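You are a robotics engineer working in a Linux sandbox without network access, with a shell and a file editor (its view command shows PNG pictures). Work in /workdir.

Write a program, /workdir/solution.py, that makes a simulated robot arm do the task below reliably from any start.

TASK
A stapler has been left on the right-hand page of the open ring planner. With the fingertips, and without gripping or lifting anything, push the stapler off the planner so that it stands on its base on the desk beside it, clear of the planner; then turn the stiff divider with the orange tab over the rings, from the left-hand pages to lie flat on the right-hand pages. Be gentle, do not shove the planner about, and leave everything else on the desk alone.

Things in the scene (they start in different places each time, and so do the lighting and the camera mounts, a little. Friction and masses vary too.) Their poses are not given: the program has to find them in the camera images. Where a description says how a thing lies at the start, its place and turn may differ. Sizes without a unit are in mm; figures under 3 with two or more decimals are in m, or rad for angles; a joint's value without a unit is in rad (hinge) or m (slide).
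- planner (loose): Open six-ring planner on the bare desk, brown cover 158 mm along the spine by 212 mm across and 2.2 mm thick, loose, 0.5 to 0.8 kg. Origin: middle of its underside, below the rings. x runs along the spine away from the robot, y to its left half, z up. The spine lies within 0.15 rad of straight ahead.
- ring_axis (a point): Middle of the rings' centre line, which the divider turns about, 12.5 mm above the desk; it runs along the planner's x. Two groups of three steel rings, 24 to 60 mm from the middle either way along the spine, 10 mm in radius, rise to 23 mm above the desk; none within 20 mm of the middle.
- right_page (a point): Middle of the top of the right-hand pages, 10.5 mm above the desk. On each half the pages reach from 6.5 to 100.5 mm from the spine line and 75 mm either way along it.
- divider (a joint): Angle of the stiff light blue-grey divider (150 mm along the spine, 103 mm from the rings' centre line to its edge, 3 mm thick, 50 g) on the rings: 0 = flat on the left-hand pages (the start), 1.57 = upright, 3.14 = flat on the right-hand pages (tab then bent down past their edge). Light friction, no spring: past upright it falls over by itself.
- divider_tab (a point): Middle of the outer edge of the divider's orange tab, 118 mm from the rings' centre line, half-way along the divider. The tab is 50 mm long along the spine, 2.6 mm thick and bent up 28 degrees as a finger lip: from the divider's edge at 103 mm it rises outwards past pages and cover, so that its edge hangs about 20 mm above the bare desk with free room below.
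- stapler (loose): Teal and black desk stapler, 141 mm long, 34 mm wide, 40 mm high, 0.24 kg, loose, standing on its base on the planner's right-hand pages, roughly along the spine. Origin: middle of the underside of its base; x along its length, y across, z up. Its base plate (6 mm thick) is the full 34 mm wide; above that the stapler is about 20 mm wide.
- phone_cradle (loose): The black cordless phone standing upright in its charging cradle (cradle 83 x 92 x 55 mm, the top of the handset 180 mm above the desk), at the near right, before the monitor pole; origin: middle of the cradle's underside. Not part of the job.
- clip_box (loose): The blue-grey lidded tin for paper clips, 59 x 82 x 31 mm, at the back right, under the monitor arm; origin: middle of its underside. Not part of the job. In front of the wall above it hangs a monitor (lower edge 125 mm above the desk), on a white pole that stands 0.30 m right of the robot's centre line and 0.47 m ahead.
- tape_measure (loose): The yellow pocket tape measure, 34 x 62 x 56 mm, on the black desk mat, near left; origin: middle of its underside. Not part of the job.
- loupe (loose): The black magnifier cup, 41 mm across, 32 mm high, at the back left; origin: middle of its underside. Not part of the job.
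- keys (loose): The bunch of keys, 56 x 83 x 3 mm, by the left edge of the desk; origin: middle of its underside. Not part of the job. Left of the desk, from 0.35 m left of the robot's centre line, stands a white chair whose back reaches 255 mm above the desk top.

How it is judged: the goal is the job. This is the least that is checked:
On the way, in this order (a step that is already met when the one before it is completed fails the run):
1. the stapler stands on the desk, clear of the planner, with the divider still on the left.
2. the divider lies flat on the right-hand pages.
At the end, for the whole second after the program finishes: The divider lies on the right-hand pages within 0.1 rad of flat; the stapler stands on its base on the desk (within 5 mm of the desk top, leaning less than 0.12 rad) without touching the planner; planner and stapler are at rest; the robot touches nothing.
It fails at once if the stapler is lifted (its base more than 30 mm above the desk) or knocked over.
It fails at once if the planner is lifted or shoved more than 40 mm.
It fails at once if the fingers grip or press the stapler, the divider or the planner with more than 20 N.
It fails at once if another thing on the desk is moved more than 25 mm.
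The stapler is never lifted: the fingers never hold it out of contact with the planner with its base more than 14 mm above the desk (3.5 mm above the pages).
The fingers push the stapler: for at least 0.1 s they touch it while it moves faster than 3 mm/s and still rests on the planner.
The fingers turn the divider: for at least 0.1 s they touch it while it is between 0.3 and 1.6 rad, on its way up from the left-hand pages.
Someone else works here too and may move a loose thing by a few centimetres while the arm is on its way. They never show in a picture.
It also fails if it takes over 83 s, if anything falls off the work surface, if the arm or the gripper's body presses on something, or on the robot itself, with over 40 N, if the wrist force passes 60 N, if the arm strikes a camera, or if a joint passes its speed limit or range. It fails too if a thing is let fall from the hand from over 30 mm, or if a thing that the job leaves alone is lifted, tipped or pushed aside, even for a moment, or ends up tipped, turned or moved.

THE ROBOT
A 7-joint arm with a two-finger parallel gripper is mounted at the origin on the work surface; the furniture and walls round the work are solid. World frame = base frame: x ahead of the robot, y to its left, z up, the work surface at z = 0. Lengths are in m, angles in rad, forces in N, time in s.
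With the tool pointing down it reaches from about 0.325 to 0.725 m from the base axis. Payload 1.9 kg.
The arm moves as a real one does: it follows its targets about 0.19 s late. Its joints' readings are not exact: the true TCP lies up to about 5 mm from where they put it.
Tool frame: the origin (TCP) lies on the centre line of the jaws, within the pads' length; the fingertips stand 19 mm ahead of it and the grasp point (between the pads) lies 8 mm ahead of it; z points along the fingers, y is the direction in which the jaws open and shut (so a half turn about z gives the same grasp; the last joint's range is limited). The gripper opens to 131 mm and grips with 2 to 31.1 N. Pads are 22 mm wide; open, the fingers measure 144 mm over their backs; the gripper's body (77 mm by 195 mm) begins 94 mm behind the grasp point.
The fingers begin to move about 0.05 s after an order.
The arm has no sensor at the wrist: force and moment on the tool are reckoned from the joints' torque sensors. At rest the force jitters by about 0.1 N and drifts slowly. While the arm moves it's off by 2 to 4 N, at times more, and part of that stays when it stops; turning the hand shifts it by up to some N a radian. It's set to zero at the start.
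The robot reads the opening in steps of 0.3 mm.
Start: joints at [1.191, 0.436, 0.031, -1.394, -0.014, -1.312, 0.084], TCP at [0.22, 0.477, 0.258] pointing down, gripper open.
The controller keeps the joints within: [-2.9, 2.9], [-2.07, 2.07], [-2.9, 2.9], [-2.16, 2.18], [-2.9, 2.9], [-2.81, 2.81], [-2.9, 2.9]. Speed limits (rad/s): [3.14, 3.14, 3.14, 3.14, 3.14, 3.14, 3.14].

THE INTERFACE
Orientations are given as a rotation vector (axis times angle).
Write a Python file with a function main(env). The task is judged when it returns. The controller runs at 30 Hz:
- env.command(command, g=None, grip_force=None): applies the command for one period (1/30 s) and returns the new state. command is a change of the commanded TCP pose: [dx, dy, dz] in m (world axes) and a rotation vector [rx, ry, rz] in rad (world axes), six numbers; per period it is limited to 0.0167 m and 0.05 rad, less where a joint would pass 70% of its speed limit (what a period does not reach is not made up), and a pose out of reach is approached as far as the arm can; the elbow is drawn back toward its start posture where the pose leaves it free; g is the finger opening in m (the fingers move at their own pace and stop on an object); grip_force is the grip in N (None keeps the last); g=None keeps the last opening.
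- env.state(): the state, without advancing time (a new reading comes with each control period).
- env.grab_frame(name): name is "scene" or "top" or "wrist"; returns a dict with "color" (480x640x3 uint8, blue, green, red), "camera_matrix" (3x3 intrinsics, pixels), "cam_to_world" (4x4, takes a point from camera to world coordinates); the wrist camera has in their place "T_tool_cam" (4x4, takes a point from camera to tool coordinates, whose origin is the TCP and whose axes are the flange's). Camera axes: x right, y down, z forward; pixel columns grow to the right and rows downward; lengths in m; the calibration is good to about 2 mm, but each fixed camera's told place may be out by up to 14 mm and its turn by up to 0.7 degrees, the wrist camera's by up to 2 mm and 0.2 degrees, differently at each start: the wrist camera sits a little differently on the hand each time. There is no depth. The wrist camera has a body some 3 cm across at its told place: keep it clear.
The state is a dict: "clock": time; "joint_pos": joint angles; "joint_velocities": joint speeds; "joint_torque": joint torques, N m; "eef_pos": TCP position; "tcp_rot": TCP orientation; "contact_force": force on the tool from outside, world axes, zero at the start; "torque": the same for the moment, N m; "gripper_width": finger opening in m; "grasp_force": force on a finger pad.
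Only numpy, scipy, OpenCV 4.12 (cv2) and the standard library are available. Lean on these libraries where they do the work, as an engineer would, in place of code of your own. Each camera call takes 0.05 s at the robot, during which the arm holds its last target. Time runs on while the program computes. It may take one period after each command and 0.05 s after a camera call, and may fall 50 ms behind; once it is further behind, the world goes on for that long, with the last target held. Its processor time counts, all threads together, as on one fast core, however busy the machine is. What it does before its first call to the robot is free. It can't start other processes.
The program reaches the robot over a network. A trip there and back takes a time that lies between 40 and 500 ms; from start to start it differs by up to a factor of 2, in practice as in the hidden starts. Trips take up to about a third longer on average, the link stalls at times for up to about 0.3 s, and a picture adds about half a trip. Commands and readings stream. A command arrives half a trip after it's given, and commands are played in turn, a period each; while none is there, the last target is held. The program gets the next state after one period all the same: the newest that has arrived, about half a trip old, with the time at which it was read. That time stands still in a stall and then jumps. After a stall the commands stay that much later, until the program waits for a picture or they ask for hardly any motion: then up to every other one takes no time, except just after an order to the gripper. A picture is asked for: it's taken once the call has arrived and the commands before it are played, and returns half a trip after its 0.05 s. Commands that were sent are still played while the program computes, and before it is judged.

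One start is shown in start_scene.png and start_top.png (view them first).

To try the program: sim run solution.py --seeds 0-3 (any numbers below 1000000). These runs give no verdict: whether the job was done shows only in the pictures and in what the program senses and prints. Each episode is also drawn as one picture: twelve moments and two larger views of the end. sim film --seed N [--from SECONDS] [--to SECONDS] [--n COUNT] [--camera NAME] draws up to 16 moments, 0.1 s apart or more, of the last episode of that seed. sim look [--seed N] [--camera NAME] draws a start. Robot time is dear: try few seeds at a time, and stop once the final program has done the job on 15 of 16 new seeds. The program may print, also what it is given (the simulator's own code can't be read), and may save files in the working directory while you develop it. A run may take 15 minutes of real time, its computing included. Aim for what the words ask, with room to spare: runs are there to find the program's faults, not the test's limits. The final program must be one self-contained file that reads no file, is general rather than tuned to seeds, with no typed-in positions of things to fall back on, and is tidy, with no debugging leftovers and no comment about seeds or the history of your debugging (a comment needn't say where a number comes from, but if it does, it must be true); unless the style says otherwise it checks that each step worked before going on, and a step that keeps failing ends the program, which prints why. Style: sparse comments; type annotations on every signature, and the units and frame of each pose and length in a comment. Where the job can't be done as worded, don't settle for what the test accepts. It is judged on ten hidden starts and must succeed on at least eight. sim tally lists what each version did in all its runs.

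View /workdir/start_scene.png

View /workdir/start_top.png

```bash
cd /workdir; ls -la; sim --help; sim run --help; sim look --help; sim film --help; python3 -V; nproc
```

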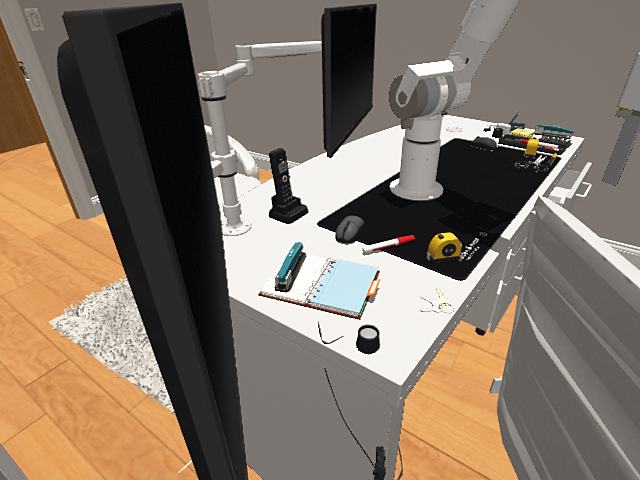

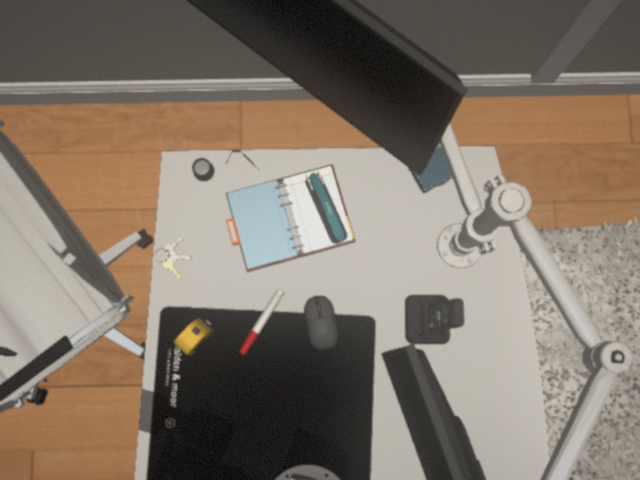

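```text
total 920
drwxr-xr-x  3 agent agent   4096 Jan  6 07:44 .
drwxr-xr-x 23 root  root    4096 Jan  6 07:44 ..
drwxr-xr-x  2 agent agent   4096 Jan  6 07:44 pics
-rw-r--r--  1 agent agent 458907 Jan  1  1970 start_scene.png
-rw-r--r--  1 agent agent 464447 Jan  1  1970 start_top.png
usage: sim [-h] {run,look,film,tally} ...

positional arguments:
  {run,look,film,tally}

options:
  -h, --help            show this help message and exit
usage: sim run [-h] [--seeds SEEDS] [--film] program

positional arguments:
  program

options:
  -h, --help     show this help message and exit
  --seeds SEEDS
  --film
usage: sim look [-h] [--seed SEED] [--camera CAMERA]

options:
  -h, --help       show this help message and exit
  --seed SEED
  --camera CAMERA
usage: sim film [-h] [--seed SEED] [--from START] [--to STOP] [--n N]
                [--camera CAMERA]

options:
  -h, --help       show this help message and exit
  --seed SEED
  --from START
  --to STOP
  --n N
  --camera CAMERA
Python 3.13.15
4
```

```bash
cd /workdir; for s in 0 1 2 3; do sim look --seed $s --camera top; done; sim look --seed 0 --camera wrist; sim look --seed 0; ls pics; sim tally
```

```text
picture: /workdir/pics/look_1.png
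picture: /workdir/pics/look_2.png
picture: /workdir/pics/look_3.png
picture: /workdir/pics/look_4.png
picture: /workdir/pics/look_5.png
picture: /workdir/pics/look_6.png
look_1.png
look_2.png
look_3.png
look_4.png
look_5.png
look_6.png
no runs yet
```

```bash
cd /workdir; python3 -c "
import cv2,numpy as np
im=[cv2.imread(f'pics/look_{i}.png') for i in range(1,7)]
print([i.shape for i in im])
im=[cv2.resize(i,(640,480)) for i in im]
cv2.imwrite('m.png',np.vstack([np.hstack(im[i:i+2]) for i in (0,2,4)]))"
```

View /workdir/m.png

```text
[(480, 640, 3), (480, 640, 3), (480, 640, 3), (480, 640, 3), (480, 640, 3), (480, 640, 3)]
```

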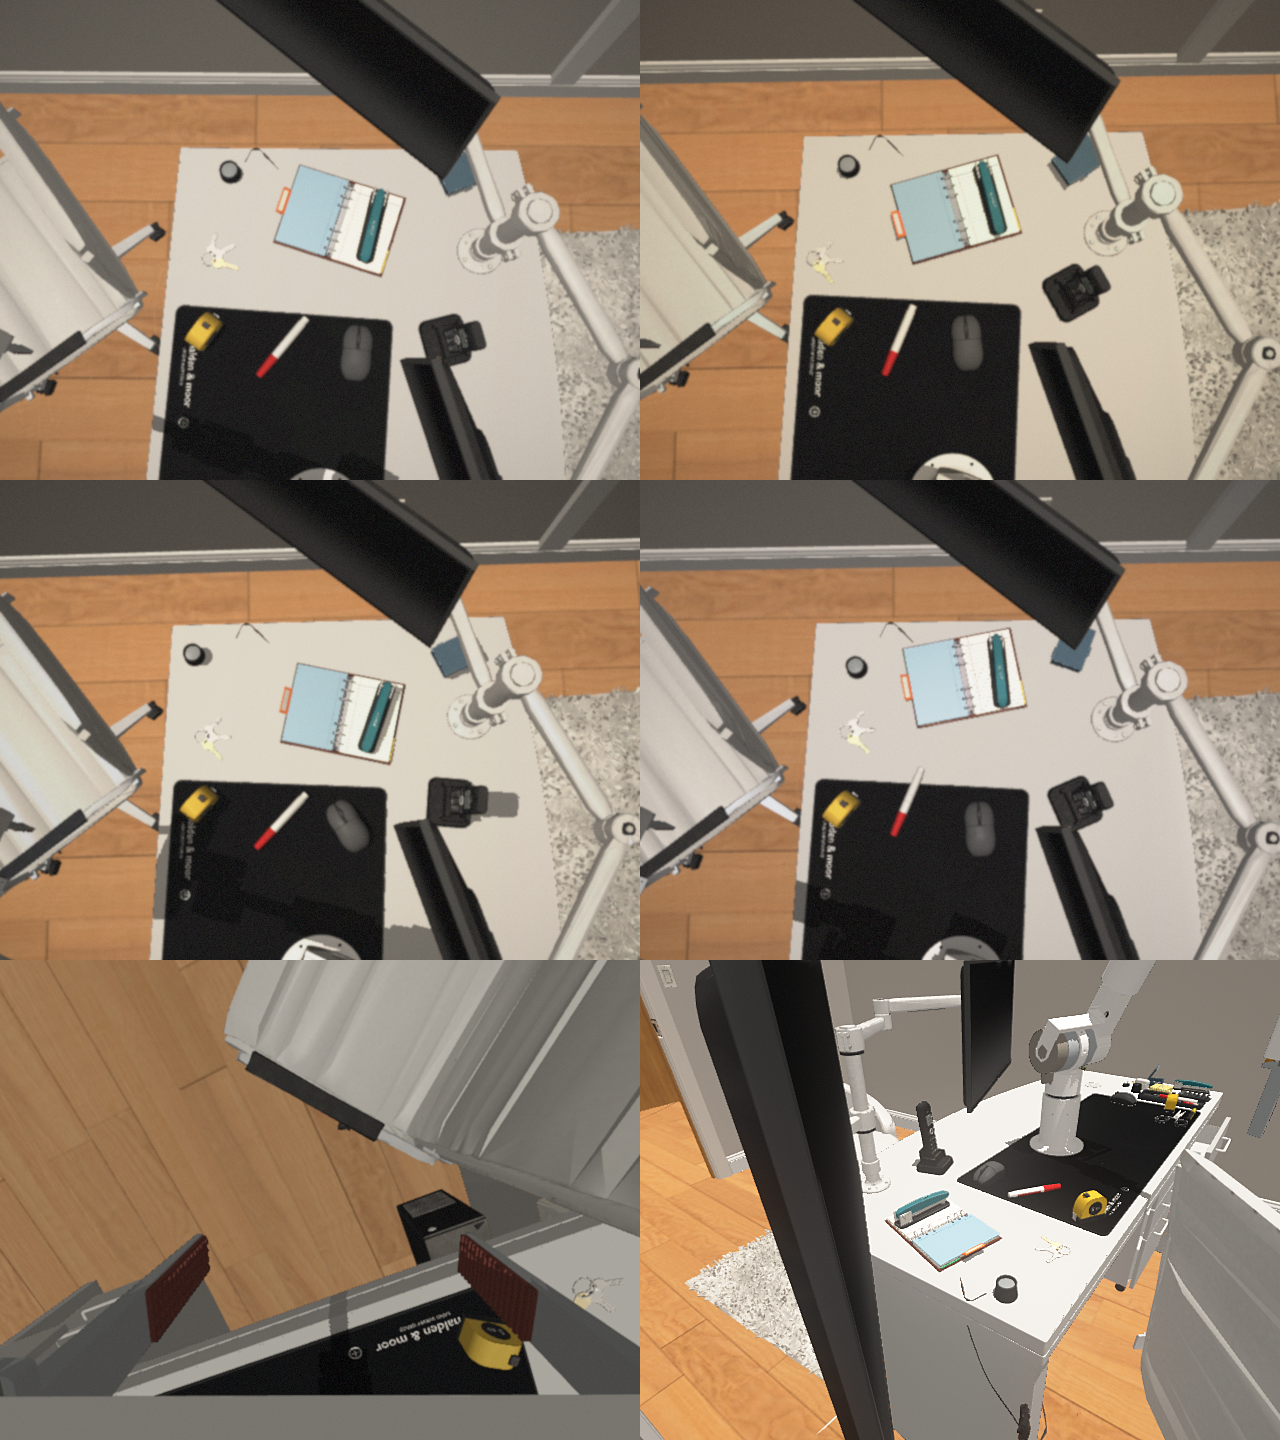

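```bash
cd /workdir; mkdir -p d; cat > p0.py <<'E'
import numpy as np, pickle, time
def main(env):
    np.set_printoptions(precision=4,suppress=True)
    s=env.state(); print(s)
    out={}
    for n in ("top","scene","wrist"):
        f=env.grab_frame(n); out[n]=f
        print(n,{k:v for k,v in f.items() if k!='color'}, env.state()['clock'])
    out['s']=s
    for i in range(5): print(env.command(np.zeros(6),g=0.0)['clock'])
    for i in range(60):
        s=env.command(np.zeros(6))
        if i%10==0: print(s['clock'],s['gripper_width'])
    out['w2']=env.grab_frame('wrist')
    pickle.dump(out,open(f'/workdir/d/p0_{int(time.time()*1000)}.pkl','wb'))
E
sim run p0.py --seeds 0; ls d pics
```

```text
seed 0: ran (4.57 s)
  peaks (forces smoothed over 0.04 s; joint_speed as a share of its limit): {'wrist_N': 0.2, 'joint_speed': 0.0}
  printed:
    {'clock': 0.0, 'joint_pos': array([ 1.1907,  0.4449,  0.0328, -1.4   , -0.0118, -1.3125,  0.0838]), 'joint_velocities': array([-0.0028, -0.0109, -0.0051,  0.0057, -0.0015,  0.0047,  0.0004]), 'joint_torque': array([ -0.0859, -24.3916,  -1.6512,   8.7793,  -0.6364,  -0.0099,
             0.0052]), 'eef_pos': array([0.2176, 0.4747, 0.2504]), 'tcp_rot': array([ 2.6389,  1.691 , -0.0219]), 'contact_force': array([0., 0., 0.]), 'torque': array([-0.0018, -0.0012, -0.0027]), 'grasp_force': 0.0, 'gripper_width': 0.131097}
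    top {'camera_matrix': array([[729.7538,   0.    , 321.2138],
           [  0.    , 729.7538, 245.9857],
           [  0.    ,   0.    ,   1.    ]]), 'cam_to_world': array([[-0.0031, -0.9889,  0.1486,  0.2836],
           [-1.    ,  0.0028, -0.0019,  0.0023],
           [ 0.0015, -0.1486, -0.9889,  1.3497],
           [ 0.    ,  0.    ,  0.    ,  1.    ]])} 0.2
    scene {'camera_matrix': array([[388.7769,   0.    , 323.2947],
           [  0.    , 388.7769, 235.6959],
           [  0.    ,   0.    ,   1.    ]]), 'cam_to_world': array([[-0.5616,  0.4404, -0.7004,  1.0424],
           [ 0.8273,  0.288 , -0.4823,  0.3843],
           [-0.0107, -0.8503, -0.5261,  0.5033],
           [ 0.    ,  0.    ,  0.    ,  1.    ]])} 0.4667
    wrist {'camera_matrix': array([[355.9759,   0.    , 319.9403],
           [  0.    , 355.9759, 242.9842],
           [  0.    ,   0.    ,   1.    ]]), 'T_tool_cam': array([[-0.0002, -0.974 , -0.2265,  0.0672],
           [ 1.    , -0.0005,  0.0014, -0.0082],
           [-0.0015, -0.2265,  0.974 , -0.1583],
           [ 0.    ,  0.    ,  0.    ,  1.    ]])} 0.75
    0.7833
    0.8167
    0.8583
    0.8833
    0.9167
    0.95 0.131097
    1.2833 0.068886
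    1.625 0.0024029999999999998
    1.95 0.000534
    2.2833 0.000534
    2.6167 0.000534
seed 0 drawn, picture: /workdir/pics/film_1_0.png
1 run
d:
p0_1799221601426.pkl

pics:
film_1_0.png
look_1.png
look_2.png
look_3.png
look_4.png
look_5.png
look_6.png
```

```bash
cd /workdir; cat > v0.py <<'E'
import pickle,glob,cv2,numpy as np
d=pickle.load(open(glob.glob('d/p0*')[0],'rb'))
def ortho(f,z=0.01,x0=0.2,x1=0.8,y0=-0.4,y1=0.4,s=1500):
    K=f['camera_matrix'];T=np.linalg.inv(f['cam_to_world'])
    A=np.array([[0,-1/s,x1],[-1/s,0,y1],[0,0,z],[0,0,1]])
    H=K@T[:3]@A
    o=cv2.warpPerspective(f['color'],H,(int((y1-y0)*s),int((x1-x0)*s)),flags=cv2.WARP_INVERSE_MAP|cv2.INTER_CUBIC)
    for x in np.arange(x0,x1,.1):
        for y in np.arange(y0,y1,.1):
            p=(int((y1-y)*s),int((x1-x)*s));cv2.circle(o,p,2,(0,0,255),-1);cv2.putText(o,f'{x:.1f},{y:.1f}',p,0,.4,(0,0,255))
    return o
cv2.imwrite('m.png',ortho(d['top']))
cv2.imwrite('m2.png',np.hstack([d['w2']['color'],d['scene']['color']]))
E
python3 v0.py
```

View /workdir/m.png

View /workdir/m2.png

View /workdir/pics/film_1_0.png

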